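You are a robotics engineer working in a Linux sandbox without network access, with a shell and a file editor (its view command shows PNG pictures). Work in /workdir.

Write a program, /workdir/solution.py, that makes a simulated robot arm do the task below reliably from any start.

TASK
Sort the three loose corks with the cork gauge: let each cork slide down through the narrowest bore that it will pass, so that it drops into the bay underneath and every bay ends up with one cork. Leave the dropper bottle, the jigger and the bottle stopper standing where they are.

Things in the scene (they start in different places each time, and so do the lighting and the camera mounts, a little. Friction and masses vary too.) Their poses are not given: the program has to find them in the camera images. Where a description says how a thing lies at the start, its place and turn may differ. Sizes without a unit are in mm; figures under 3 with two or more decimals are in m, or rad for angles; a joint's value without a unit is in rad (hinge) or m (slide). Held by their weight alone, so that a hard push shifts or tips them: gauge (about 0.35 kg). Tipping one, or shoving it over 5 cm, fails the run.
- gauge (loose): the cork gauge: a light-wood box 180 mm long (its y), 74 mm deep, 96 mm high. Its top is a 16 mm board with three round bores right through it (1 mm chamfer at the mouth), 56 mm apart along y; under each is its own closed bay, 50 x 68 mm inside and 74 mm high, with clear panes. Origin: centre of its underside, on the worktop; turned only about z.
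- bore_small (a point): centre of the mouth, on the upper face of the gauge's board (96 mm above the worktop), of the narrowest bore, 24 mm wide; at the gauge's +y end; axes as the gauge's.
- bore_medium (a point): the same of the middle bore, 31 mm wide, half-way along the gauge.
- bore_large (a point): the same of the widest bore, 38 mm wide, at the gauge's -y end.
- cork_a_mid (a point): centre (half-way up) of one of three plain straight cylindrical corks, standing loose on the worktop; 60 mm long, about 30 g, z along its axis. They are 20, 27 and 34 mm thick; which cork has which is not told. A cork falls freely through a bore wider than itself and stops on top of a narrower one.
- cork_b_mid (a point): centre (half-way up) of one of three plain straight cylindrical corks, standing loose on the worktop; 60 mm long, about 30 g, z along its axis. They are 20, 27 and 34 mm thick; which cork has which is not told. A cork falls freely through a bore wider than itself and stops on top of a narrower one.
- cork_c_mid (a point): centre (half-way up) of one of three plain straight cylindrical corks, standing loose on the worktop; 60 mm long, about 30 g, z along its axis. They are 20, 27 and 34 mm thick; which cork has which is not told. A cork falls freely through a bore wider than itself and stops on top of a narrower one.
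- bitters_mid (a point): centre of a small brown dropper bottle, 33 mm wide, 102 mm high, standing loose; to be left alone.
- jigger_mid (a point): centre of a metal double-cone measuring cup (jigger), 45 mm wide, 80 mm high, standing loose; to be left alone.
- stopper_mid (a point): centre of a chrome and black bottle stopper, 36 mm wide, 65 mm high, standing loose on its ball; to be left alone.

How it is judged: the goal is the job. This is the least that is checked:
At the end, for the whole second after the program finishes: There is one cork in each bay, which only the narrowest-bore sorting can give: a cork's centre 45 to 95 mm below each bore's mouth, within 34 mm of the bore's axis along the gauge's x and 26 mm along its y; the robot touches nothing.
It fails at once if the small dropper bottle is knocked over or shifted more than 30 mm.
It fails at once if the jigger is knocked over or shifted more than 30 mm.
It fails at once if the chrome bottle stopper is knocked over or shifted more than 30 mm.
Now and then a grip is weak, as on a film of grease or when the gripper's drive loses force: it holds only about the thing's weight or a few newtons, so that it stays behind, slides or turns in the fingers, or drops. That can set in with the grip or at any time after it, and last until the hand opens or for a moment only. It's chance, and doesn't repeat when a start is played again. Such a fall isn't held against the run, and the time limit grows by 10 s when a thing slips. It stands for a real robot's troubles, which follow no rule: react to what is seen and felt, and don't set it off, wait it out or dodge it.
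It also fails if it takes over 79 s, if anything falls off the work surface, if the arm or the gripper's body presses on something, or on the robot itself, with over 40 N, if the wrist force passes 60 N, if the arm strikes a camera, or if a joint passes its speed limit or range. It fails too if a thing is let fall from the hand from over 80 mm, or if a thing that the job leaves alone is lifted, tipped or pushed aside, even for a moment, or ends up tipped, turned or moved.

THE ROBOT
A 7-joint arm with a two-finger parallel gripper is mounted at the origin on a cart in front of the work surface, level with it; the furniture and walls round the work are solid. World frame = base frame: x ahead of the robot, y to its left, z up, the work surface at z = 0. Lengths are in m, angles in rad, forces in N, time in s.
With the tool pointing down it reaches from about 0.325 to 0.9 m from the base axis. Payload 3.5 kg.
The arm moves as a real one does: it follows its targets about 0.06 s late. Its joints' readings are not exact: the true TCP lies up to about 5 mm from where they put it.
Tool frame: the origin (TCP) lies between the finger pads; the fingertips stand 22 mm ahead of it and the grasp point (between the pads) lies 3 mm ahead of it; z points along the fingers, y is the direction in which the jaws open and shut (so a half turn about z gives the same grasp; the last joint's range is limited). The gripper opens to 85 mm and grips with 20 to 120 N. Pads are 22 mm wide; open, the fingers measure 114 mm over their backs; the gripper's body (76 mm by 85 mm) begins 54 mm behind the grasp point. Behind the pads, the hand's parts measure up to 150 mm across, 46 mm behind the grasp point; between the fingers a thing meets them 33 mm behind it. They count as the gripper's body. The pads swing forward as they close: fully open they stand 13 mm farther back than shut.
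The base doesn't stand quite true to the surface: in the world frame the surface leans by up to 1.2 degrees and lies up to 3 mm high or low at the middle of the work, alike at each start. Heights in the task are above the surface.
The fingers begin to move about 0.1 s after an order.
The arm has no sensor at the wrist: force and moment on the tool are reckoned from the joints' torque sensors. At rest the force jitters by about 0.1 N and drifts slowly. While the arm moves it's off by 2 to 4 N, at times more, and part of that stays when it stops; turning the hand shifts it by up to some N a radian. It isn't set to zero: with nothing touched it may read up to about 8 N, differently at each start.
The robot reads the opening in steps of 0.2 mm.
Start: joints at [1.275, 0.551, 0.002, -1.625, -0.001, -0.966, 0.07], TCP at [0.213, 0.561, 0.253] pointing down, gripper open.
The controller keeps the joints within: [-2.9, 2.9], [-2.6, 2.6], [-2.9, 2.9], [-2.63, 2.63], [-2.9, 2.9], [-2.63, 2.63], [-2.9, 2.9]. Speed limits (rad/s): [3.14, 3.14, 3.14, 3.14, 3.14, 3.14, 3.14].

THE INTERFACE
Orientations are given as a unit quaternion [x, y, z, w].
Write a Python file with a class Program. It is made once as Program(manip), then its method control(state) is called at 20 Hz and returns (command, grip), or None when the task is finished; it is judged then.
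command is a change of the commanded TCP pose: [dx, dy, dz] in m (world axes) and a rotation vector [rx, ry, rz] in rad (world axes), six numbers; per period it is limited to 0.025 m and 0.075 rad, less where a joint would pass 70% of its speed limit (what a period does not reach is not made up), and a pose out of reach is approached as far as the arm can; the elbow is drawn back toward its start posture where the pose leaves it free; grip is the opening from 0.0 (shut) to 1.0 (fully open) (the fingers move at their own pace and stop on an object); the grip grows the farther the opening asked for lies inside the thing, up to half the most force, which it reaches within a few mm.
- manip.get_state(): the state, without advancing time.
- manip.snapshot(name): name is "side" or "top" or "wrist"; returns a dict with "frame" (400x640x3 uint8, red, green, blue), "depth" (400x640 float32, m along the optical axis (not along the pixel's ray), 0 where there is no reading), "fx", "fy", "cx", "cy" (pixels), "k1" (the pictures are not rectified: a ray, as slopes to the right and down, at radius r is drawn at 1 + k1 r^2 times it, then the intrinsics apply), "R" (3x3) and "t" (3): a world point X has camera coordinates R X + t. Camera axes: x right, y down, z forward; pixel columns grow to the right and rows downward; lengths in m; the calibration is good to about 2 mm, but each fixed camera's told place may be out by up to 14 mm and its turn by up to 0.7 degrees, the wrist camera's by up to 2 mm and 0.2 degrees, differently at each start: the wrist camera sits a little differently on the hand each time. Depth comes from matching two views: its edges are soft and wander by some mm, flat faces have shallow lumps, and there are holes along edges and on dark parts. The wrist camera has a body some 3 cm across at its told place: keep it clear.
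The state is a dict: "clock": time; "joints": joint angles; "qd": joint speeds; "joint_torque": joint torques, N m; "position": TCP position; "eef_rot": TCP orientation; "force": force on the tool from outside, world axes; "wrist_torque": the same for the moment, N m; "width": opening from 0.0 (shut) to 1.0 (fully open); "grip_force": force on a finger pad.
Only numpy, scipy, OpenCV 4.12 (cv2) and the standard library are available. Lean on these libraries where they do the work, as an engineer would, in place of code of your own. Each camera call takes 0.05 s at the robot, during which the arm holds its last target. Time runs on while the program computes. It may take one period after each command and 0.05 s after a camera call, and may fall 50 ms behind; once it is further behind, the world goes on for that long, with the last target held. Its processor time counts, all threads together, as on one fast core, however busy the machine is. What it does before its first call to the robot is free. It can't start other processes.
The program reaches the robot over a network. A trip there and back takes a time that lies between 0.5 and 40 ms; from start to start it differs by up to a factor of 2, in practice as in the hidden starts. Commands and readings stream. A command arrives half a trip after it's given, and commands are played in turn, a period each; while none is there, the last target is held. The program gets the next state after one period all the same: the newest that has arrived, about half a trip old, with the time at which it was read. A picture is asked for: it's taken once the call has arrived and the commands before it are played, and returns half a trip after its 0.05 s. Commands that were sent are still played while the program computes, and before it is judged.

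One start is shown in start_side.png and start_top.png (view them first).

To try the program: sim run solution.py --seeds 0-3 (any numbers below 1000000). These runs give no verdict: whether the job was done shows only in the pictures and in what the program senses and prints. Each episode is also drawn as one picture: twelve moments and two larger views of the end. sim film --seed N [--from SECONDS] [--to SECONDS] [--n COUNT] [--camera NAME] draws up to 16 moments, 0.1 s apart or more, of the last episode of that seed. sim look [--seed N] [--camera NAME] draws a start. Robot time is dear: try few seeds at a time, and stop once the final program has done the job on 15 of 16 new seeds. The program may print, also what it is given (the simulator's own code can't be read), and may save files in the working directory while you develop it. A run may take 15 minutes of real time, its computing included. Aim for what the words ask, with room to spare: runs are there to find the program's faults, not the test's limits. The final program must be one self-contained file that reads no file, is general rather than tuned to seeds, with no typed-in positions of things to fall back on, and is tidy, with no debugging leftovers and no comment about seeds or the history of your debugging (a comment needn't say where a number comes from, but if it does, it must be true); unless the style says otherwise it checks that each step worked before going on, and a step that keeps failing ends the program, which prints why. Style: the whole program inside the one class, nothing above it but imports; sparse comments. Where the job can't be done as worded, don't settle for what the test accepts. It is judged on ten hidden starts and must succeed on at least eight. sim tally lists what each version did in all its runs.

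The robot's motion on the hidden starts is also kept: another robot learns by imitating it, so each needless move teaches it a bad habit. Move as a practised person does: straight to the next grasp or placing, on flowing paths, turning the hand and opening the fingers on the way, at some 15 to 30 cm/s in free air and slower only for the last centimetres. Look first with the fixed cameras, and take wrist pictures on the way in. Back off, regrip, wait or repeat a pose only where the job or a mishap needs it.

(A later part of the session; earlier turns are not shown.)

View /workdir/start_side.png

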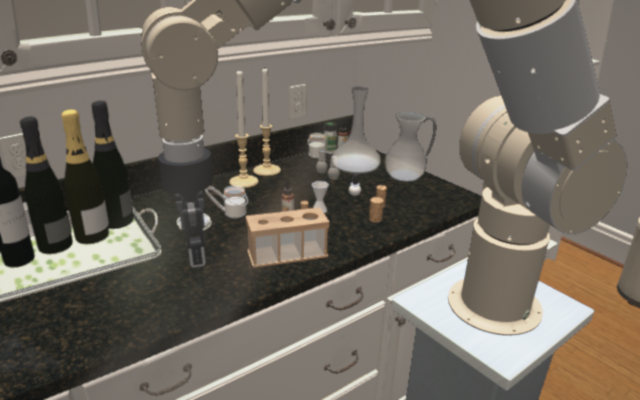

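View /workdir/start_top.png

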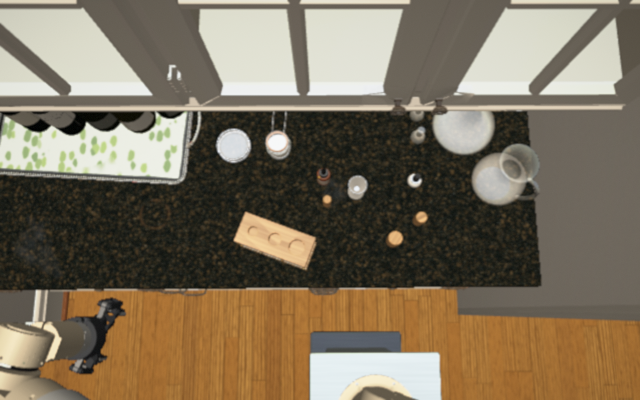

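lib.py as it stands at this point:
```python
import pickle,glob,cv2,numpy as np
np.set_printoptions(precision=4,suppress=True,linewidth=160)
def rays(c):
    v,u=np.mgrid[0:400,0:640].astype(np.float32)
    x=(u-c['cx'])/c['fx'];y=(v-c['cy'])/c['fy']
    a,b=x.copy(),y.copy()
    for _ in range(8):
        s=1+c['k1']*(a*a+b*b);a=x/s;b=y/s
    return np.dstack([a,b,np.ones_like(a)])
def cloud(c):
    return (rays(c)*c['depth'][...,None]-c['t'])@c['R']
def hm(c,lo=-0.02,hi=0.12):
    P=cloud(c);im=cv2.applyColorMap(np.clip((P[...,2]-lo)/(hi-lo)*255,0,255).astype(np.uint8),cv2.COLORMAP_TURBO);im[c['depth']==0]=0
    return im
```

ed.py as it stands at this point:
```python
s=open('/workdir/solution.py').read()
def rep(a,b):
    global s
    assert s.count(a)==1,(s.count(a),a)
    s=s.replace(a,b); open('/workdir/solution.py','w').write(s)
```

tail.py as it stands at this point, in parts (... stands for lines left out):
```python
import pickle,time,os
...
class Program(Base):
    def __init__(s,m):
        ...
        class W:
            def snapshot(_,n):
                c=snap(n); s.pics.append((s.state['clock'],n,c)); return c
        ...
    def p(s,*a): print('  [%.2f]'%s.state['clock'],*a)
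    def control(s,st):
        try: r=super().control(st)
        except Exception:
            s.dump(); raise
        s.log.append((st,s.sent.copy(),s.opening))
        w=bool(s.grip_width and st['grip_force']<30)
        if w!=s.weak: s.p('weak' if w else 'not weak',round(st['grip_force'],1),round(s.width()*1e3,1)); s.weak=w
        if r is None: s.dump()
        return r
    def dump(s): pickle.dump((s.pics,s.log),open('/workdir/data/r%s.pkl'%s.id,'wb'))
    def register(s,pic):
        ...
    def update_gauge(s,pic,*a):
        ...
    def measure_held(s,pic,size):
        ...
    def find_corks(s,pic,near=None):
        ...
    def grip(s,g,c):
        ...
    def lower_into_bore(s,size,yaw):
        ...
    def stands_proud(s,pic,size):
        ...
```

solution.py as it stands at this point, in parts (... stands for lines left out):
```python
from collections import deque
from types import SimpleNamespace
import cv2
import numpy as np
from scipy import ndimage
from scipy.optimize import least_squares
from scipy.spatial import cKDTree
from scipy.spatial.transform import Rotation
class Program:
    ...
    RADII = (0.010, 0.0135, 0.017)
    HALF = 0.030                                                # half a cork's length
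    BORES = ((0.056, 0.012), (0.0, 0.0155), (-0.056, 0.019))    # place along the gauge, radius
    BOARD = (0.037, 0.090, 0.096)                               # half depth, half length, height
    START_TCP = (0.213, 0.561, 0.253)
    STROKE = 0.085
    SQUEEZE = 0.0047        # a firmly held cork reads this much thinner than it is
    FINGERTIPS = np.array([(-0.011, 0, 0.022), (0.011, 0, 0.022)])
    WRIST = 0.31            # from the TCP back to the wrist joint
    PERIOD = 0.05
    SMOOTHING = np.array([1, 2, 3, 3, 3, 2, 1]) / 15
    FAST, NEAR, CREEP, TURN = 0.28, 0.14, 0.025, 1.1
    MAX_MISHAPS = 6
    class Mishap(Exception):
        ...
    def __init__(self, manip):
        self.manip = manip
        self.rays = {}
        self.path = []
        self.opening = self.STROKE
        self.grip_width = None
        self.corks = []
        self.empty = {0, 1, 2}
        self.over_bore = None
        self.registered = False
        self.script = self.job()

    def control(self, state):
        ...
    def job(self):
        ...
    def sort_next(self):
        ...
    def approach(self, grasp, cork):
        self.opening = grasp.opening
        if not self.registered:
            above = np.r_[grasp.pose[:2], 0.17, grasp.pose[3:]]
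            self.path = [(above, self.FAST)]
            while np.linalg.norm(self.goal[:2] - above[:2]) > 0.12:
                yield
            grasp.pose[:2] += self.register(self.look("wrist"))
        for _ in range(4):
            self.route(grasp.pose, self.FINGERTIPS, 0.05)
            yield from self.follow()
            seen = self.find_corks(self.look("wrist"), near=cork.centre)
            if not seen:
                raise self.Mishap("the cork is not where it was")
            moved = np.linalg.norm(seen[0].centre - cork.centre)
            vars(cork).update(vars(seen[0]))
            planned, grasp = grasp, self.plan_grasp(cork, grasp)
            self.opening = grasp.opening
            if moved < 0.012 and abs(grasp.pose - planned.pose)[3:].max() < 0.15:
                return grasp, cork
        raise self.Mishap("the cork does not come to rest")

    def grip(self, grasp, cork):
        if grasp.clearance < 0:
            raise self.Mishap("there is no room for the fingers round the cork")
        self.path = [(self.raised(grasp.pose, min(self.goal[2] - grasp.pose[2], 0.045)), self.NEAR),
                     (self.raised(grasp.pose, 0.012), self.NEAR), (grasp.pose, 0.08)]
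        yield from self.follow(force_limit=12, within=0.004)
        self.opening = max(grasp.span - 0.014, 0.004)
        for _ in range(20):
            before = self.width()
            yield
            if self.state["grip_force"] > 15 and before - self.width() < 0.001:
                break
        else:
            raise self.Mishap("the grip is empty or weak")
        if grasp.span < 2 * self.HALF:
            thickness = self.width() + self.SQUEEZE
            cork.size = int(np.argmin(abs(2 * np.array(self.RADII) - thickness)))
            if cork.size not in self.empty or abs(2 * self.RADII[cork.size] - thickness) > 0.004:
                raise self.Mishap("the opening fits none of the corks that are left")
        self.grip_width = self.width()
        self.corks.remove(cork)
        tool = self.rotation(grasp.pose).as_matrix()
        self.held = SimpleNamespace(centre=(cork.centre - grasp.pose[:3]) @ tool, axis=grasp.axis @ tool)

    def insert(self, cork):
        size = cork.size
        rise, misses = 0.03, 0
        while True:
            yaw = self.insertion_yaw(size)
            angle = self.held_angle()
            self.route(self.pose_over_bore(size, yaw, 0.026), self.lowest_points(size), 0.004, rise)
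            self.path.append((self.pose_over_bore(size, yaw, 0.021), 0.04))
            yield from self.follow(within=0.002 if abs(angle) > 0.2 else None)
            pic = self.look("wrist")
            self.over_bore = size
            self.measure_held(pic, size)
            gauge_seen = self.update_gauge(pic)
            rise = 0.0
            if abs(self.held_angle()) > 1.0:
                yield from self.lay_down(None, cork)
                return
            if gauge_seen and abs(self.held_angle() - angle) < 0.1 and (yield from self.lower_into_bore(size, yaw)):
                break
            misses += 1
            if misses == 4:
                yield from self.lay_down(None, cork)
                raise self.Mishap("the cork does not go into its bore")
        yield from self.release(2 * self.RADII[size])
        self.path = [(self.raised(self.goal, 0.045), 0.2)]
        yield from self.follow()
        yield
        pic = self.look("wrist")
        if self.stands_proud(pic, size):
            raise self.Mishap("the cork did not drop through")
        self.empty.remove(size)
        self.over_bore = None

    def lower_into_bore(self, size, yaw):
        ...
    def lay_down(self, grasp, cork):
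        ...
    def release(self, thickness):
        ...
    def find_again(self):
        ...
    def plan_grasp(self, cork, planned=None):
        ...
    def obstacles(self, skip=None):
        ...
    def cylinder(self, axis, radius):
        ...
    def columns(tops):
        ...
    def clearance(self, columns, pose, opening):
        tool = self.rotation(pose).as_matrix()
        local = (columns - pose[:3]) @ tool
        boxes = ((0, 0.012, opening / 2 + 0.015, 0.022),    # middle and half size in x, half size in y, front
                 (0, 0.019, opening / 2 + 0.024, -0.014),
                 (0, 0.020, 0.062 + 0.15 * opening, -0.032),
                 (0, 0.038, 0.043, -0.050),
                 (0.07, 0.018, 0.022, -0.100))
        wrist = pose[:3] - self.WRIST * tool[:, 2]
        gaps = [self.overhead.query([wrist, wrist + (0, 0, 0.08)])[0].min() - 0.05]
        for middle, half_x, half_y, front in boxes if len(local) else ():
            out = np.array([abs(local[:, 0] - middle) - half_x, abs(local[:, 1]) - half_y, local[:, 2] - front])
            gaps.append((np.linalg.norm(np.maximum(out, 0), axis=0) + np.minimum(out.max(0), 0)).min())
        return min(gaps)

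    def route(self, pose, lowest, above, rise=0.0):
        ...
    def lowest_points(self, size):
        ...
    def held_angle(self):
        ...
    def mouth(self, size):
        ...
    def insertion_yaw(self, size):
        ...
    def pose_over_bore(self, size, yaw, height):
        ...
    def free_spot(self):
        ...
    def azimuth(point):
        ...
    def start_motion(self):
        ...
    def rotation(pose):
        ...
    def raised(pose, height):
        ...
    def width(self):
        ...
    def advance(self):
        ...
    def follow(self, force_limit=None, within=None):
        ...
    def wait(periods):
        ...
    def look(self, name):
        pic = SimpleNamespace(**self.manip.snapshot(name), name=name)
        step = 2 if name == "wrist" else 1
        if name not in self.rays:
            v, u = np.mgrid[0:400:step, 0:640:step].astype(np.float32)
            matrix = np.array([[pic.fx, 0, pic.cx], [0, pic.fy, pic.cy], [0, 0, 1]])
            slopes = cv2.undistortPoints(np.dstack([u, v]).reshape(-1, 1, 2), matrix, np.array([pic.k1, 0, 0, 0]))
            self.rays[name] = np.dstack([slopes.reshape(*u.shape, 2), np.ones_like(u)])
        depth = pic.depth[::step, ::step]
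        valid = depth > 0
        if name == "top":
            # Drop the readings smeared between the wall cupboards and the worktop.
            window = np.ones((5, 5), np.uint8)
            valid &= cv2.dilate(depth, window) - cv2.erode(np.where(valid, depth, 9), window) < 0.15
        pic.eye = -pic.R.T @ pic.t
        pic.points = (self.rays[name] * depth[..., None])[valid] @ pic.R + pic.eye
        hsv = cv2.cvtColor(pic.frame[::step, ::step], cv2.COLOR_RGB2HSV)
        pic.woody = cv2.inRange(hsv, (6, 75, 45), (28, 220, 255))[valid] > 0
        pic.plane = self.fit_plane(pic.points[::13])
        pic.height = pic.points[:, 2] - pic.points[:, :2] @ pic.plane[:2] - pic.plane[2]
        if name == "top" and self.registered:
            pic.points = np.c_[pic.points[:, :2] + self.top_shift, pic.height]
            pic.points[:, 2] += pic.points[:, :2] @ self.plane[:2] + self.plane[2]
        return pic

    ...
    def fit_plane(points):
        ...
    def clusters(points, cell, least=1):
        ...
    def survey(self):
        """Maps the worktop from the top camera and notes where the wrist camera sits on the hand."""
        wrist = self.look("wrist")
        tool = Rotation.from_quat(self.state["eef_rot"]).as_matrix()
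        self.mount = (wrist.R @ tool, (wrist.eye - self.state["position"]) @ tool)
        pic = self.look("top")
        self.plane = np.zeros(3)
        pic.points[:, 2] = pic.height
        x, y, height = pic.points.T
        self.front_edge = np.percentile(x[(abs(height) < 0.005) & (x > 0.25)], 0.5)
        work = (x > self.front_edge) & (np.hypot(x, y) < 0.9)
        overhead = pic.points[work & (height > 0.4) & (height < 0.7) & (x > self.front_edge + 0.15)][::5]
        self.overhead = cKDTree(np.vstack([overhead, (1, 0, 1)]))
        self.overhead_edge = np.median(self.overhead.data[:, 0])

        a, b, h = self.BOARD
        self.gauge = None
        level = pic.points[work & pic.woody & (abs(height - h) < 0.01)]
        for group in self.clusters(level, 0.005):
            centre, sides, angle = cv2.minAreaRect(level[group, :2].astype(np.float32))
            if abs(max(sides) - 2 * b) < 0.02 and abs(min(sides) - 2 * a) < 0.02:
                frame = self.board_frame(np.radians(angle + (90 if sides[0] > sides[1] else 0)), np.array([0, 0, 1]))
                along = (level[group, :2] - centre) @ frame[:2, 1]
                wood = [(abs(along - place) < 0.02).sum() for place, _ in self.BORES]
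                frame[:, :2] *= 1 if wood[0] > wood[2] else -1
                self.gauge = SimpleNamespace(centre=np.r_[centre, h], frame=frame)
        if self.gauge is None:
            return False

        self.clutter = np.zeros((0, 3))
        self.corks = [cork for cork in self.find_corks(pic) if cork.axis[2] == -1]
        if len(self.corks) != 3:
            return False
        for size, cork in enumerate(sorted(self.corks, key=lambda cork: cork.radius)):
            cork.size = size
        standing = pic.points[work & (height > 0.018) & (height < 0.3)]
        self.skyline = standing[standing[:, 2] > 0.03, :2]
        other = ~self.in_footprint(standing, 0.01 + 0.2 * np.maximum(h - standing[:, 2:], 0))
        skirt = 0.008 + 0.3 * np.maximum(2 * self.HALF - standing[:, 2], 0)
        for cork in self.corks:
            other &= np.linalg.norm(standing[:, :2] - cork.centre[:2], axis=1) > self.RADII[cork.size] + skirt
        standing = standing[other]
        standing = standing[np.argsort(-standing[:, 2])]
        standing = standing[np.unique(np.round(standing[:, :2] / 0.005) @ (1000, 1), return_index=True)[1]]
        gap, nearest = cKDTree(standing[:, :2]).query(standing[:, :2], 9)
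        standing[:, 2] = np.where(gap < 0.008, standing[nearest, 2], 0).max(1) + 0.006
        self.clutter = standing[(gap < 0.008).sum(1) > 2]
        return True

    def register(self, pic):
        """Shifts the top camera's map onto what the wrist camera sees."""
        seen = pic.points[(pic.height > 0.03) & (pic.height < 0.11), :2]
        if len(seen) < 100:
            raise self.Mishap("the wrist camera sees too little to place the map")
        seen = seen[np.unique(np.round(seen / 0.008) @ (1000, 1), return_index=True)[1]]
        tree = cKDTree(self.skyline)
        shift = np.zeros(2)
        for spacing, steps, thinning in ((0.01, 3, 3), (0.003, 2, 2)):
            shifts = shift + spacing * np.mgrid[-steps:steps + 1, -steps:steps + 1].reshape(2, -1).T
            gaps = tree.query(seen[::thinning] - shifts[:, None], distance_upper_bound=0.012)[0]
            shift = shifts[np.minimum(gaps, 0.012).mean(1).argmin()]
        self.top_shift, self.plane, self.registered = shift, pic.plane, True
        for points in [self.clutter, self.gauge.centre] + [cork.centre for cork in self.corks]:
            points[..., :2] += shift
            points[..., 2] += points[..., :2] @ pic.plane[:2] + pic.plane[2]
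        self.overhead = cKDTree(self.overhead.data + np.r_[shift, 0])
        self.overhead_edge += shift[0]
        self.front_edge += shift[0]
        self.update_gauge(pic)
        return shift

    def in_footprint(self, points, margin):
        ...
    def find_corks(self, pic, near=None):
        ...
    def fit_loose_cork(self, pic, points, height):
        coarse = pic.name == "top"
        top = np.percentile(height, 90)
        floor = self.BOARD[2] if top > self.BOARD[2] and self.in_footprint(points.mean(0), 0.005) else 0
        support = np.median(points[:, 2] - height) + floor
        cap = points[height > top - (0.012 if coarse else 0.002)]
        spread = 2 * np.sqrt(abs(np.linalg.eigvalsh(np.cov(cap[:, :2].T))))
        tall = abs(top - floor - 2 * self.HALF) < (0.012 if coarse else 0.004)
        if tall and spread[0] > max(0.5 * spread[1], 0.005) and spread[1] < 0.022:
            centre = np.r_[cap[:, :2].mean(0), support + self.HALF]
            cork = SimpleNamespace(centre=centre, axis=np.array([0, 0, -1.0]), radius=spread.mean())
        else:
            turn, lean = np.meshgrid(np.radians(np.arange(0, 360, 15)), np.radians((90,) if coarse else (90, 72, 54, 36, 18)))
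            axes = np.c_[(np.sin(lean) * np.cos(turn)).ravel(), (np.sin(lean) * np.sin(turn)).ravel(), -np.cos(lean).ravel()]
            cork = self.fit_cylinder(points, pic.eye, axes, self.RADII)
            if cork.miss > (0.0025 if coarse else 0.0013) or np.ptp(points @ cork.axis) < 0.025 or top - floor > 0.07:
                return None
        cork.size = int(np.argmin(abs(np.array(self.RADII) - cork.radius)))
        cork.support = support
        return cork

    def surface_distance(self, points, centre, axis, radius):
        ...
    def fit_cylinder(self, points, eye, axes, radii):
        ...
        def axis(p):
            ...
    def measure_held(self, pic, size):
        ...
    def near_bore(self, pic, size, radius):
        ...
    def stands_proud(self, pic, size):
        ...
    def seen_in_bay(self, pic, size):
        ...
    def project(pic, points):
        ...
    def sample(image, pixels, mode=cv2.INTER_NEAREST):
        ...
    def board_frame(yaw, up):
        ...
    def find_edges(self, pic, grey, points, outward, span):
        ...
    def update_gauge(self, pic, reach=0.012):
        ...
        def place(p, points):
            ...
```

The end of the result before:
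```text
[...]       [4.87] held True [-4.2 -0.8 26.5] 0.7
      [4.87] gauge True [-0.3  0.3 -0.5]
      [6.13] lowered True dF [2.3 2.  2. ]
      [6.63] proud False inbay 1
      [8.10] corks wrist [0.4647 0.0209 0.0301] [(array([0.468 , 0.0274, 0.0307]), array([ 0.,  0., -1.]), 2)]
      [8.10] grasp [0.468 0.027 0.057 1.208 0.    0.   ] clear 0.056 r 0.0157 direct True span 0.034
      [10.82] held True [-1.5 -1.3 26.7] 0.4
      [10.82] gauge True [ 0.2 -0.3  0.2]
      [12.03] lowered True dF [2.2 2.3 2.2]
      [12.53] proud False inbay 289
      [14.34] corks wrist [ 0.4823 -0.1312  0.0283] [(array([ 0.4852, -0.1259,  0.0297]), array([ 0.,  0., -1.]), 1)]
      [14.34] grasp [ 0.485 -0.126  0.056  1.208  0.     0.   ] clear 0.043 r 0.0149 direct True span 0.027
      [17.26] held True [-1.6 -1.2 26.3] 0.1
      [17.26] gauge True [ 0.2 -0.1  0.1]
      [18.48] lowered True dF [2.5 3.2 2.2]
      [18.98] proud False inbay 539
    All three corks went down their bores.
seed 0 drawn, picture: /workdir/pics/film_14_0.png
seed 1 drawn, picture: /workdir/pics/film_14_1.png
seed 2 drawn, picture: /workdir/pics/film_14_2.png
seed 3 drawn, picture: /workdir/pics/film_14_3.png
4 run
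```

```bash
cd /workdir; cat > show.py <<'E'
from lib import *
import sys
ims=[]
for a in sys.argv[1:]:
    i,ks=a.split(':');pics,log=pickle.load(open('data/r%s.pkl'%i,'rb'))
    print([round(p[0],2) for p in pics])
    for k in ks.split(','):
        t,n,c=pics[int(k)];im=c['frame'][...,::-1].copy();cv2.putText(im,'%s %.2f'%(i,t),(5,20),0,.7,(0,255,0),2);ims.append(im)
while len(ims)%3:ims.append(ims[0]*0)
cv2.imwrite('w.png',np.vstack([np.hstack(ims[i:i+3]) for i in range(0,len(ims),3)]))
E
python3 show.py 142099:2,3,4 718597:2,3,5 285911:2,3,6
```

View /workdir/w.png

View /workdir/pics/film_14_1.png

```text
[0.0, 0.0, 2.27, 2.94, 3.96, 4.47, 7.64, 9.36, 10.68]
[0.0, 0.0, 1.63, 2.25, 4.87, 6.63, 8.1, 10.82, 12.53, 14.34, 17.26, 18.98]
[0.0, 0.0, 1.84, 2.5, 4.71, 6.42, 7.58, 10.23, 11.94, 13.2, 15.62, 17.33]
```

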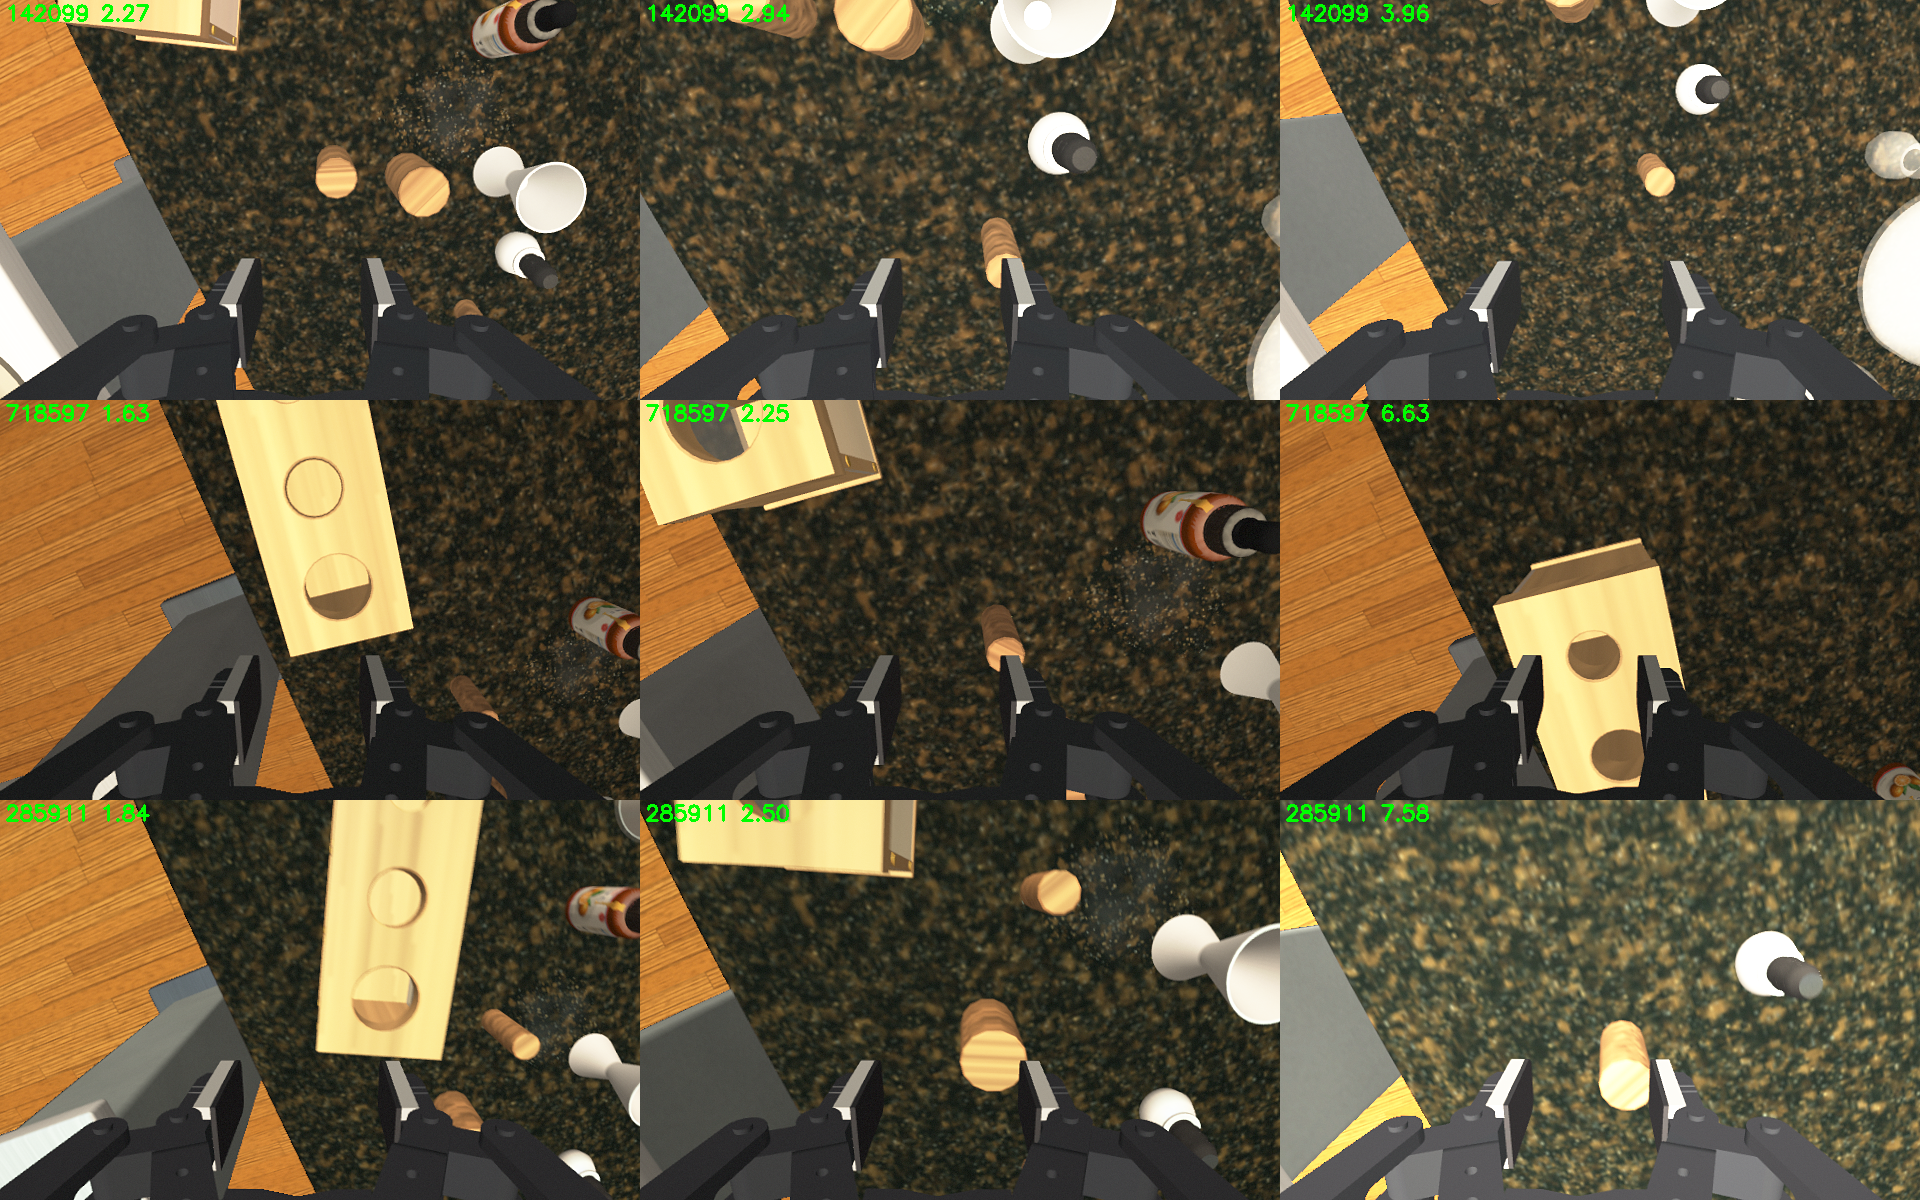

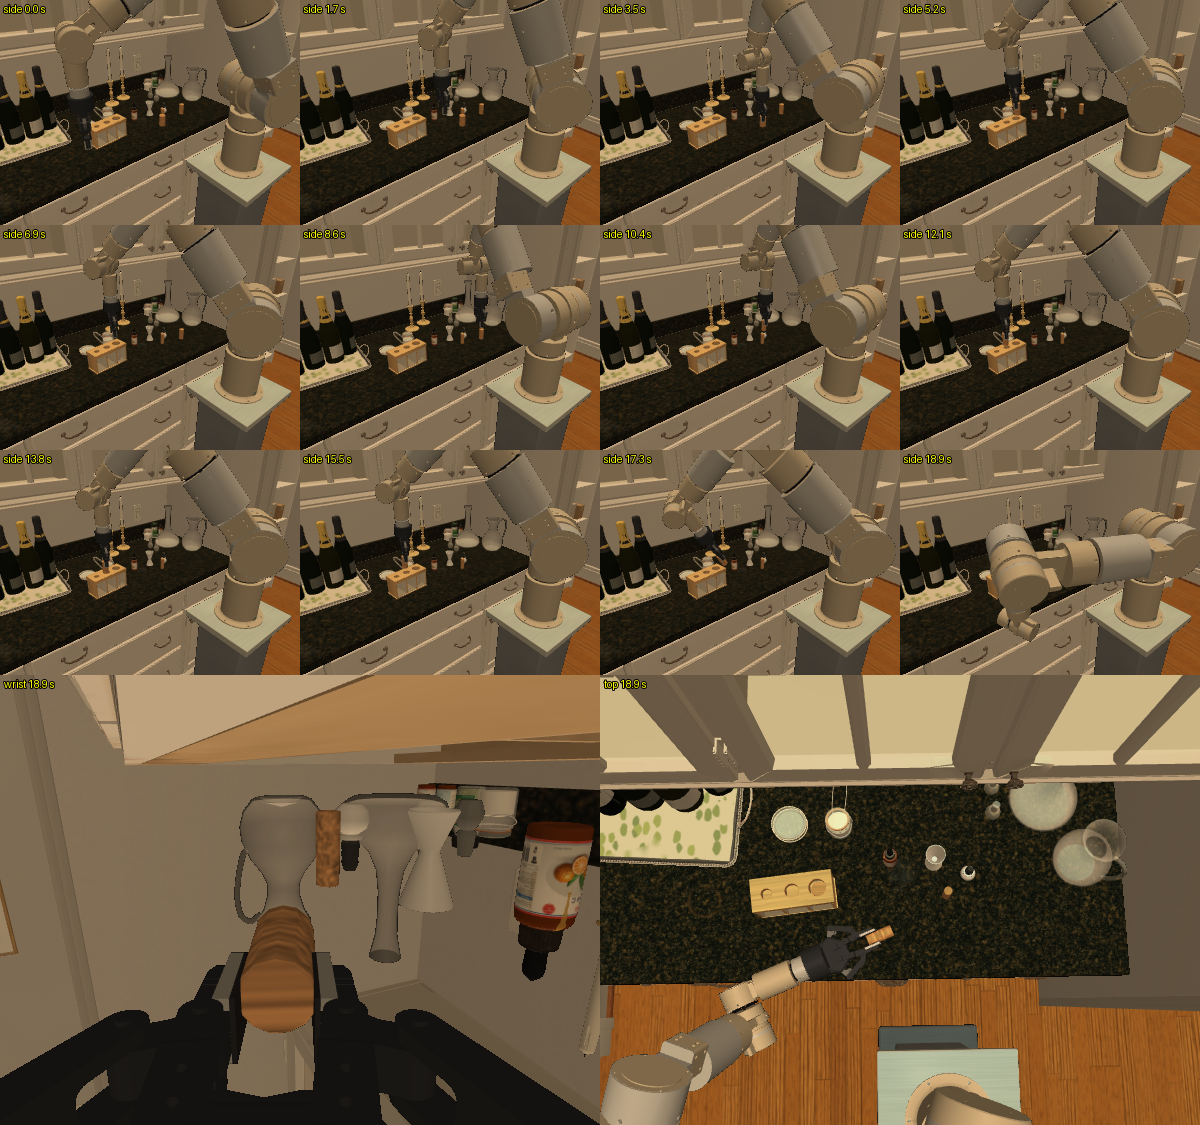

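```bash
cd /workdir; python3 - <<'E'
from ed import rep
rep("        self.corks.remove(cork)\n","        self.corks = [other for other in self.corks if other is not cork]\n")
rep("max(grasp.span - 0.014, 0.004)","max(grasp.span - 0.024, 0.004)")
rep("""        pic.woody = cv2.inRange(hsv, (6, 75, 45), (28, 220, 255))[valid] > 0
""","""        woody = cv2.inRange(hsv, (6, 75, 30), (28, 230, 255))
        if name == "wrist":
            woody |= cv2.inRange(hsv, (6, 25, 235), (35, 230, 255))     # overexposed cork
        pic.woody = woody[valid] > 0
""")
rep("""            self.route(grasp.pose, self.FINGERTIPS, 0.05)
            yield from self.follow()
""","""            self.route(grasp.pose, self.FINGERTIPS, 0.075)
            self.path.append((self.raised(self.path[-1][0], -0.018), 0.09))
            yield from self.follow()
""")
rep("""            moved = np.linalg.norm(seen[0].centre - cork.centre)
            vars(cork).update(vars(seen[0]))
""","""            moved = seen[0].centre - cork.centre
            if cork.surveyed and seen[0].axis[2] == -1 and np.linalg.norm(moved) < 0.015:
                self.shift_map(moved * (1, 1, 0))
                seen[0].size, moved = cork.size, 0
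            vars(cork).update(vars(seen[0]))
""")
rep("if moved < 0.012 and","if np.linalg.norm(moved) < 0.008 and")
rep("            cork.size = size\n","            cork.size, cork.surveyed = size, True\n")
rep("        cork.support = support\n","        cork.support, cork.surveyed = support, False\n")
rep("radius=spread.mean())","radius=1.06 * spread.mean())")
rep("""        self.top_shift, self.plane, self.registered = shift, pic.plane, True
        for points in [self.clutter, self.gauge.centre] + [cork.centre for cork in self.corks]:
            points[..., :2] += shift
            points[..., 2] += points[..., :2] @ pic.plane[:2] + pic.plane[2]
        self.overhead = cKDTree(self.overhead.data + np.r_[shift, 0])
        self.overhead_edge += shift[0]
        self.front_edge += shift[0]
        self.update_gauge(pic)
        return shift
""","""        self.plane, self.registered = pic.plane, True
        self.shift_map(np.r_[shift, 0])
        self.gauge.centre[:2] += shift
        for points in [self.clutter, self.gauge.centre] + [cork.centre for cork in self.corks]:
            points[..., 2] += points[..., :2] @ pic.plane[:2] + pic.plane[2]
        self.update_gauge(pic)
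        return shift

    def shift_map(self, shift):
        self.top_shift += shift
        self.clutter += shift
        self.front_edge += shift[0]
        self.overhead_edge += shift[0]
        for cork in self.corks:
            if cork.surveyed:
                cork.centre = cork.centre + shift
""")
rep("pic.points[:, :2] + self.top_shift,","pic.points[:, :2] + self.top_shift[:2],")
rep("        self.registered = False\n","        self.registered = False\n        self.top_shift = np.zeros(3)\n")
rep("wrist = pose[:3] - self.WRIST * tool[:, 2]","wrist = pose[:3] - self.WRIST * tool[:, 2] - self.top_shift")
rep("""                yield from self.lay_down(None, cork)
                raise self.Mishap("the cork does not go""","""                raise self.Mishap("the cork does not go""")
E
sed -i "s/c=snap(n); s.pics.append((s.state\['clock'\],n,c)); return c/c=snap(n); pickle.dump((s.state['clock'],n,c),open('\/workdir\/data\/r%s_%02d.pkl'%(s.id,len(s.pics)),'wb')); s.pics.append(0); return c/; s/pickle.dump((s.pics,s.log)/pickle.dump(s.log/" tail.py
sed -i "s/pics,log=pickle.load(open('data\/r%s.pkl'%i,'rb'))/pics=[pickle.load(open(f,'rb')) for f in sorted(glob.glob('data\/r%s_*'%i))]/" show.py; rm data/r*
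cat solution.py tail.py > dev.py; sim run dev.py --seeds 0-1
```

```text
seed 0: ran (20.6 s)
  peaks (forces smoothed over 0.04 s; joint_speed as a share of its limit): {'wrist_N': 6.38, 'joint_speed': 0.23}
  printed:
    id 390120
      [2.22] gauge False [0. 0. 0.]
      [2.22] shift [-0.006  0.003]
      [3.03] corks wrist [ 0.5176 -0.065   0.0293] [(array([ 0.5258, -0.0704,  0.0293]), array([ 0.,  0., -1.]), 0)]
      [3.03] grasp [ 0.526 -0.07   0.055  1.208  0.     0.   ] clear 0.027 r 0.0099 direct True span 0.02
      [6.30] held True [-1.  -0.8 26.8] 0.5
      [6.30] gauge True [-0.8 -2.4 -0.4]
      [7.52] lowered True dF [2.5 2.7 2.6]
      [8.02] proud False inbay 63
      [9.53] corks wrist [0.5171 0.0603 0.0305] [(array([0.5145, 0.0668, 0.0301]), array([ 0.,  0., -1.]), 2), (array([0.4665, 0.0953, 0.0306]), array([ 0.,  0., -1.]), 1)]
      [9.53] grasp [ 0.515  0.067  0.056 -0.101  0.     0.   ] clear 0.021 r 0.017 direct True span 0.034
      [12.10] held True [-1.5 -0.7 26.6] 0.0
      [12.10] gauge True [0.6 1.4 0.6]
      [13.32] lowered True dF [3.3 2.2 2.2]
      [13.82] proud False inbay 422
      [14.73] grasp [ 0.464  0.097  0.057 -0.101  0.     0.   ] clear 0.041 r 0.0134 direct True span 0.027
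      [17.15] held True [-1.4 -0.7 26.4] -0.2
      [17.15] gauge True [-0.   0.3 -0.4]
      [18.37] lowered True dF [2.6 3.3 2.8]
      [18.87] proud False inbay 278
    All three corks went down their bores.
seed 1: ran (21.68 s)
  peaks (forces smoothed over 0.04 s; joint_speed as a share of its limit): {'wrist_N': 6.48, 'joint_speed': 0.23}
  printed:
    id 480800
      [1.67] gauge True [-2.7  1.3  0. ]
      [1.67] shift [ 0.013 -0.017]
      [2.53] grasp [0.447 0.045 0.056 1.208 0.    0.   ] clear 0.021 r 0.0171 direct True span 0.034
      [5.00] held True [-1.2 -2.7 26.8] 0.5
      [5.00] gauge True [ 0.5 -0.9 -0.6]
      [6.27] lowered True dF [2.3 1.7 2. ]
      [6.77] proud False inbay 612
      [8.57] grasp [ 0.483 -0.131  0.055  1.208  0.     0.   ] clear 0.055 r 0.0134 direct True span 0.027
      [9.84] weak 20.3 24.4
      [11.84] held False [ 0. -0. 26.] 0.0
      [11.84] gauge True [-0.3  0.5 -0.1]
      [13.05] lowered True dF [3.1 2.6 3.1]
      [13.05] not weak 17.1 24.8
      [13.50] proud False inbay 386
      [15.12] grasp [ 0.507 -0.007  0.055  0.946  0.     0.   ] clear 0.018 r 0.0097 direct True span 0.02
      [18.23] held True [-0.6 -2.3 26.2] 0.2
      [18.23] gauge True [-0.1  1.  -0.2]
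      [19.45] lowered True dF [3.5 1.8 2.3]
      [19.95] proud False inbay 1
    All three corks went down their bores.
seed 0 drawn, picture: /workdir/pics/film_16_0.png
seed 1 drawn, picture: /workdir/pics/film_16_1.png
2 run
```

```bash
cd /workdir; python3 show.py 480800:6,7,8,9,10,11; cat > v2.py <<'E'
from lib import *
import sys
log=pickle.load(open('data/r%s.pkl'%sys.argv[1],'rb'))
for st,p,o in log:
    if float(sys.argv[2])<=st['clock']<=float(sys.argv[3]):print(round(st['clock'],2),p[:5].round(4),((st['position']-p[:3])*1e3).round(1),st['force'].round(1),round(o*1e3),round(st['width']*85,1),round(st['grip_force'],1))
E
python3 v2.py 480800 8.3 13.6
```

View /workdir/w.png

```text
[0.0, 0.0, 1.67, 2.53, 5.0, 6.77, 8.57, 11.84, 13.5, 15.12, 18.23, 19.95]
8.32 [ 0.4877 -0.1006  0.1316  1.2079  0.0001] [ 1.7 25.4  4.5] [ 0.9 -0.8  0. ] 45 45.1 0.0
8.38 [ 0.487  -0.1103  0.1302  1.2079  0.0001] [ 0.6 22.2  4.3] [-0.6 -1.3  0.7] 45 45.1 0.0
8.43 [ 0.4865 -0.118   0.1285  1.2079  0.    ] [ 0.1 17.9  4.8] [-1.1 -0.5 -1.2] 45 45.1 0.0
8.47 [ 0.4861 -0.1233  0.126   1.2079  0.    ] [-0.2 12.6  6. ] [-0.4 -0.3 -0.2] 45 45.1 0.0
8.53 [ 0.4858 -0.1267  0.1229  1.2079  0.    ] [-0.5  7.3  7.6] [-0.3 -0.4 -0.2] 45 45.1 0.0
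8.57 [ 0.4856 -0.1284  0.119   1.2079  0.    ] [-0.5  2.7  9.5] [-0.5 -1.7  0.2] 45 45.1 0.0
8.69 [ 0.4853 -0.1292  0.1144  1.2079  0.    ] [-1.2 -0.2  7.9] [-1.8 -2.   0. ] 45 45.1 0.0
8.74 [ 0.4848 -0.1297  0.1091  1.2079  0.    ] [ 1.6  1.3 12.3] [-0.7 -0.7  1.6] 45 45.1 0.0
8.79 [ 0.4842 -0.1302  0.1034  1.2079  0.    ] [ 4.   1.  14.7] [ 0.4 -0.2  2.1] 45 45.1 0.0
8.84 [ 0.4837 -0.1307  0.0971  1.2079  0.    ] [ 3.2  0.8 15.2] [-0.4 -2.1  2.2] 45 45.1 0.0
8.89 [ 0.4832 -0.1312  0.0904  1.2079  0.    ] [ 2.3  1.2 15.5] [-0.7 -1.3  2.4] 45 45.1 0.0
8.94 [ 0.483  -0.1314  0.0836  1.2079  0.    ] [ 1.5  1.2 15.5] [-0.6 -1.5  0.8] 45 45.1 0.0
8.99 [ 0.4829 -0.1315  0.077   1.2079  0.    ] [ 0.7  0.7 15. ] [-0.3 -0.7  0.3] 45 45.1 0.0
9.04 [ 0.4829 -0.1315  0.071   1.2079  0.    ] [ 0.2  0.3 13.9] [ 0.3 -1.8 -0.2] 45 45.1 0.0
9.09 [ 0.4829 -0.1315  0.0658  1.2079  0.    ] [-0.1  0.1 12.3] [ 0.9 -2.6  0.4] 45 45.1 0.0
9.14 [ 0.4829 -0.1315  0.0616  1.2079  0.    ] [-0.3  0.1 10. ] [ 0.2 -2.9  1.5] 45 45.1 0.0
9.19 [ 0.4829 -0.1315  0.0585  1.2079  0.    ] [-0.3  0.2  7.4] [ 0.6 -2.5  2. ] 45 45.1 0.0
9.24 [ 0.4829 -0.1315  0.0566  1.2079  0.    ] [-0.5  0.2  4.7] [ 0.7 -1.6  1.1] 45 45.1 0.0
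9.29 [ 0.4829 -0.1315  0.0555  1.2079  0.    ] [-0.5  0.1  2.5] [-0.2 -0.3  0.8] 4 45.1 0.0
9.34 [ 0.4829 -0.1315  0.055   1.2079  0.    ] [-0.4  0.1  0.9] [-0.4 -0.9  1.1] 4 45.1 0.0
9.39 [ 0.4829 -0.1315  0.0549  1.2079  0.    ] [-0.1  0.1  0. ] [-0.5 -1.   0.9] 4 45.1 0.0
9.44 [ 0.4829 -0.1315  0.0549  1.2079  0.    ] [ 0.2  0.2 -0.2] [-0.6 -1.3  0.8] 4 41.5 0.0
9.49 [ 0.4829 -0.1315  0.0549  1.2079  0.    ] [ 0.3  0.2 -0. ] [-0.4 -1.2  0.8] 4 34.3 0.0
9.54 [ 0.4829 -0.1315  0.0549  1.2079  0.    ] [0.3 0.  0. ] [-0.1 -1.   0.9] 4 26.8 0.0
9.59 [ 0.4829 -0.1315  0.0549  1.2079  0.    ] [ 0.4 -0.4  0.3] [ 0.9 -1.   0.7] 4 23.5 58.8
9.64 [ 0.4829 -0.1315  0.0556  1.2079  0.    ] [ 0.  -0.4 -0.5] [ 0.2 -0.6  5.3] 4 23.1 58.5
9.69 [ 0.4829 -0.1315  0.0576  1.2079  0.    ] [-0.  -0.4 -2.4] [ 0.1 -0.7  0.7] 4 23.1 58.7
9.74 [ 0.4829 -0.1315  0.0616  1.2079  0.    ] [ 0.  -0.2 -6.2] [-0.  -0.8  0.7] 4 23.1 58.7
9.79 [ 0.4829 -0.1307  0.0674  1.2079 -0.    ] [ -0.5  -0.9 -11.2] [-0.6 -1.3 -0.9] 4 23.1 58.6
9.84 [ 0.4831 -0.1283  0.0748  1.2079 -0.0001] [ -1.3  -3.1 -15.9] [-0.7 -1.3 -2.4] 4 24.4 20.3
9.89 [ 0.4833 -0.1235  0.083   1.2079 -0.0001] [ -1.7  -7.8 -18.8] [-1.2 -1.7 -4.1] 4 24.8 17.5
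9.94 [ 0.4836 -0.1163  0.0913  1.2079 -0.0003] [ -1.9 -13.9 -19.8] [-1.7 -3.2 -4. ] 4 24.8 17.1
9.99 [ 0.4841 -0.1066  0.099   1.2079 -0.0004] [ -1.7 -20.2 -18.6] [-1.4 -4.3 -4.4] 4 24.8 17.0
10.04 [ 0.4846 -0.0954  0.1064  1.2079 -0.0006] [ -1.3 -25.2 -16.6] [ 0.4 -4.6 -1.5] 4 24.8 17.0
10.09 [ 0.4852 -0.0833  0.1134  1.2079 -0.0008] [ -0.9 -28.5 -14.9] [ 0.7 -4.3 -1.8] 4 24.8 17.0
10.14 [ 0.4858 -0.0711  0.1201  1.2079 -0.001 ] [ -0.7 -29.5 -13.7] [ 1.2 -4.5 -0.3] 4 24.8 17.0
10.19 [ 0.4864 -0.0586  0.1262  1.2079 -0.0012] [ -0.8 -29.5 -12.7] [ 2.3 -2.9 -0.9] 4 24.8 17.0
10.24 [ 0.4871 -0.0459  0.1315  1.2079 -0.0015] [ -0.9 -29.3 -11.2] [ 0.1 -3.5 -2.2] 4 24.8 17.0
10.29 [ 0.4877 -0.0327  0.1358  1.2079 -0.0017] [ -0.8 -29.7  -9. ] [ 0.8 -3.5 -1.7] 4 24.8 17.0
10.34 [ 0.4883 -0.0193  0.1391  1.2079 -0.0019] [ -0.7 -30.5  -6.6] [ 0.5 -3.9 -0.9] 4 24.8 17.0
10.39 [ 0.489  -0.0056  0.1417  1.2079 -0.0022] [ -0.6 -31.1  -4.4] [ 0.2 -3.9 -0.7] 4 24.8 17.0
10.44 [ 0.4897  0.0082  0.144   1.2079 -0.0024] [ -0.7 -31.4  -2.9] [ 0.8 -3.2  0.4] 4 24.8 17.0
10.49 [ 0.4903  0.022   0.146   1.2079 -0.0026] [ -0.8 -31.5  -2.2] [ 1.2 -2.2  0.6] 4 24.8 17.0
10.54 [ 0.491   0.0358  0.1481  1.2079 -0.0029] [ -1.  -31.6  -2.1] [-0.4 -2.6 -2.2] 4 24.8 17.0
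10.59 [ 0.4917  0.0497  0.1501  1.2079 -0.0031] [ -1.2 -31.5  -2.4] [ 1.  -3.4 -1.8] 4 24.8 17.0
10.64 [ 0.4924  0.0635  0.1522  1.2079 -0.0033] [ -1.4 -31.4  -2.6] [ 0.  -3.8 -1.7] 4 24.8 17.0
10.69 [ 0.493   0.0773  0.1543  1.2079 -0.0036] [ -1.5 -31.4  -2.7] [-0.1 -3.8 -2.1] 4 24.8 17.0
10.74 [ 0.4937  0.0912  0.1563  1.2079 -0.0038] [ -1.6 -31.4  -2.8] [ 1.2 -4.2 -1. ] 4 24.8 17.0
10.79 [ 0.4944  0.105   0.1584  1.2079 -0.004 ] [ -1.6 -31.4  -2.8] [ 0.9 -3.7 -0.2] 4 24.8 17.0
10.84 [ 0.495   0.1188  0.1604  1.2079 -0.0043] [ -1.7 -31.4  -2.8] [ 1.3 -2.5 -1.1] 4 24.8 17.0
10.89 [ 0.4957  0.1326  0.1625  1.2079 -0.0045] [ -1.8 -31.3  -2.7] [ 1.6 -2.9 -1.3] 4 24.8 17.0
10.94 [ 0.4964  0.1465  0.1645  1.2079 -0.0048] [ -1.7 -31.2  -2.4] [ 0.3 -3.1 -2.2] 4 24.8 17.0
10.99 [ 0.497   0.1603  0.1666  1.2079 -0.005 ] [ -1.8 -31.3  -2.2] [ 1.1 -2.6 -1.2] 4 24.8 17.0
11.04 [ 0.4977  0.1741  0.1687  1.2079 -0.0052] [ -1.8 -31.8  -2.1] [ 0.5 -2.5 -2.1] 4 24.8 17.0
11.09 [ 0.4984  0.188   0.1707  1.2079 -0.0055] [ -1.8 -32.2  -2. ] [-0.3 -3.1 -1.8] 4 24.8 17.0
11.14 [ 0.4991  0.2018  0.1726  1.2079 -0.0057] [ -1.8 -32.3  -1.8] [ 0.2 -4.  -2.7] 4 24.8 17.0
11.19 [ 0.4997  0.2157  0.1743  1.2079 -0.0059] [ -1.9 -32.3  -1.6] [ 0.2 -3.6 -0.3] 4 24.8 17.0
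11.24 [ 0.5004  0.2296  0.1758  1.2079 -0.0062] [ -1.9 -32.3  -1.1] [-0.7 -4.6 -1.9] 4 24.8 17.0
11.29 [ 0.5011  0.2435  0.1771  1.2079 -0.0064] [ -1.9 -32.4  -0.6] [-0.  -5.3 -2. ] 4 24.8 17.0
11.34 [ 0.5018  0.2574  0.1783  1.2079 -0.0067] [ -1.9 -32.4  -0.2] [ 0.3 -2.5 -0.7] 4 24.8 17.0
11.39 [ 0.5024  0.2713  0.1793  1.2079 -0.0069] [ -1.9 -32.4   0.1] [ 1.6 -3.3 -0.6] 4 24.8 17.0
11.44 [ 0.5031  0.2847  0.1803  1.2079 -0.0071] [ -1.9 -31.9   0.3] [ 0.  -4.7 -1.3] 4 24.8 17.0
11.49 [ 0.5037  0.2973  0.1812  1.2079 -0.0073] [ -1.9 -30.6   0.3] [ 1.3 -4.4 -1. ] 4 24.8 17.0
11.54 [ 0.5043  0.3089  0.182   1.2079 -0.0075] [ -1.9 -28.5   0.4] [ 0.1 -3.  -1.4] 4 24.8 17.0
11.59 [ 0.5047  0.3189  0.1826  1.2079 -0.0077] [ -1.9 -25.5   0.5] [ 0.3 -2.7 -1. ] 4 24.8 17.0
11.64 [ 0.5051  0.3268  0.1828  1.2079 -0.0078] [ -1.7 -21.3   1. ] [ 0.2 -3.5 -1.2] 4 24.8 17.0
11.69 [ 0.5054  0.3324  0.1824  1.2079 -0.0079] [ -1.5 -15.9   2. ] [-0.4 -3.7 -2.1] 4 24.8 17.0
11.74 [ 0.5056  0.336   0.1815  1.2079 -0.008 ] [ -1.3 -10.5   3.2] [ 0.6 -2.5 -1.9] 4 24.8 17.0
11.79 [ 0.5056  0.3378  0.1801  1.2079 -0.008 ] [-1.  -5.7  4.3] [-0.6 -2.6 -1.7] 4 24.8 17.0
11.84 [ 0.5056  0.3385  0.1783  1.2079 -0.008 ] [-0.6 -2.4  4.9] [-0.8 -4.3 -0.7] 4 24.8 17.0
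11.95 [ 0.5056  0.3385  0.1763  1.2079 -0.008 ] [-1.  -1.5  3.4] [-0.1 -3.8 -1.1] 4 24.8 17.0
12.0 [ 0.5055  0.3387  0.1742  1.2079 -0.008 ] [-0.3 -1.7  5.3] [ 0.1 -4.1 -0.4] 4 24.8 17.0
12.05 [ 0.5054  0.3388  0.1718  1.2079 -0.008 ] [ 0.7 -1.1  6.6] [ 0.2 -3.9  0.6] 4 24.8 17.0
12.1 [ 0.5054  0.3389  0.1692  1.2079 -0.008 ] [ 0.6 -0.9  6.8] [ 0.3 -3.6  0.3] 4 24.8 17.0
12.15 [ 0.5053  0.339   0.1665  1.2079 -0.008 ] [ 0.2 -0.9  6.7] [ 0.5 -3.4  0.4] 4 24.8 17.0
12.2 [ 0.5053  0.3391  0.164   1.2079 -0.008 ] [ 0.1 -0.8  6.4] [ 0.6 -2.7  0.2] 4 24.8 17.0
12.25 [ 0.5053  0.3391  0.1618  1.2079 -0.008 ] [ 0.  -0.7  5.6] [ 0.3 -2.4  0.8] 4 24.8 17.0
12.3 [ 0.5053  0.3391  0.1599  1.2079 -0.008 ] [-0.1 -0.7  4.6] [ 0.2 -2.3  1.9] 4 24.8 17.0
12.35 [ 0.5052  0.3392  0.1584  1.2079 -0.008 ] [-0.2 -0.6  3.6] [ 0.2 -3.   1.1] 4 24.8 17.0
12.4 [ 0.5052  0.3392  0.157   1.2079 -0.008 ] [-0.2 -0.6  2.9] [-0.1 -2.9  1.1] 4 24.8 17.0
12.45 [ 0.5052  0.3392  0.1558  1.2079 -0.008 ] [-0.1 -0.6  2.5] [-0.4 -2.7  1.9] 4 24.8 17.0
12.5 [ 0.5052  0.3392  0.1545  1.2079 -0.008 ] [-0.  -0.5  2.6] [-0.5 -2.2  2.3] 4 24.8 17.0
12.55 [ 0.5052  0.3392  0.1529  1.2079 -0.008 ] [ 0.1 -0.5  3.2] [-0.3 -2.4  2.5] 4 24.8 17.0
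12.6 [ 0.5052  0.3392  0.1508  1.2079 -0.008 ] [ 0.2 -0.3  4.2] [-0.7 -1.9  2.8] 4 24.8 17.0
12.65 [ 0.5052  0.3393  0.1481  1.2079 -0.008 ] [ 0.3 -0.2  5.6] [-0.9 -1.4  3.1] 4 24.8 17.0
12.7 [ 0.5052  0.3393  0.1447  1.2079 -0.008 ] [ 0.5 -0.2  7.3] [-1.  -1.4  3.3] 4 24.8 17.0
12.75 [ 0.5051  0.3394  0.1407  1.2079 -0.008 ] [ 0.6 -0.1  8.9] [-1.6 -1.6  3.1] 4 24.8 17.0
12.8 [ 0.5051  0.3394  0.1365  1.2079 -0.008 ] [ 0.5 -0.1  9.8] [-1.3 -1.5  2.2] 4 24.8 17.0
12.85 [ 0.5051  0.3394  0.1326  1.2079 -0.008 ] [ 0.4 -0.1  9.8] [ 0.  -1.1  2. ] 4 24.8 17.0
12.9 [ 0.5051  0.3395  0.1295  1.2079 -0.008 ] [ 0.2 -0.2  8.4] [ 0.8 -0.9  1. ] 4 24.8 17.0
12.95 [ 0.5051  0.3395  0.1272  1.2079 -0.008 ] [ 0.1 -0.3  6.1] [ 0.7 -1.4  1.3] 4 24.8 17.1
13.0 [ 0.5051  0.3395  0.1259  1.2079 -0.008 ] [-0.  -0.4  3.5] [ 1.5 -2.8  1.3] 4 24.8 17.1
13.05 [ 0.5051  0.3395  0.1253  1.2079 -0.008 ] [-0.1 -0.6  1.3] [ 1.2 -2.1  1.6] 43 24.8 17.1
13.1 [ 0.5051  0.3395  0.1251  1.2079 -0.008 ] [-0.1 -0.6 -0.1] [ 1.2 -1.9  1.3] 43 24.8 17.1
13.15 [ 0.5051  0.3395  0.1251  1.2079 -0.008 ] [-0.1 -0.5 -0.6] [ 0.8 -2.4  1.4] 43 24.8 17.1
13.2 [ 0.5051  0.3395  0.1258  1.2079 -0.008 ] [-0.2 -0.5 -1.2] [-0.2 -2.6  1.8] 43 28.4 0.0
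13.25 [ 0.5051  0.3395  0.1278  1.2079 -0.008 ] [-0.2 -0.4 -3.2] [ 0.3 -2.1  1.6] 43 35.6 0.0
13.3 [ 0.5051  0.3395  0.1318  1.2079 -0.008 ] [-0.2 -0.3 -6.9] [-0.  -2.1  1. ] 43 42.2 0.0
13.35 [ 0.5051  0.3395  0.1378  1.2079 -0.008 ] [ -0.3  -0.4 -11.6] [ 1.1 -1.8  0. ] 43 42.9 0.0
13.4 [ 0.5051  0.3395  0.1455  1.2079 -0.008 ] [ -1.3  -1.1 -16.6] [ 0.5 -2.9 -1.5] 43 43.1 0.0
13.45 [ 0.5051  0.3395  0.1535  1.2079 -0.008 ] [ -1.5  -1.3 -19.4] [ 0.5 -1.7 -1.8] 43 43.1 0.0
13.5 [ 0.5051  0.3386  0.1603  1.2072 -0.008 ] [ -1.2  -0.2 -18.6] [ 0.1 -1.  -1.4] 38 43.1 0.0
```

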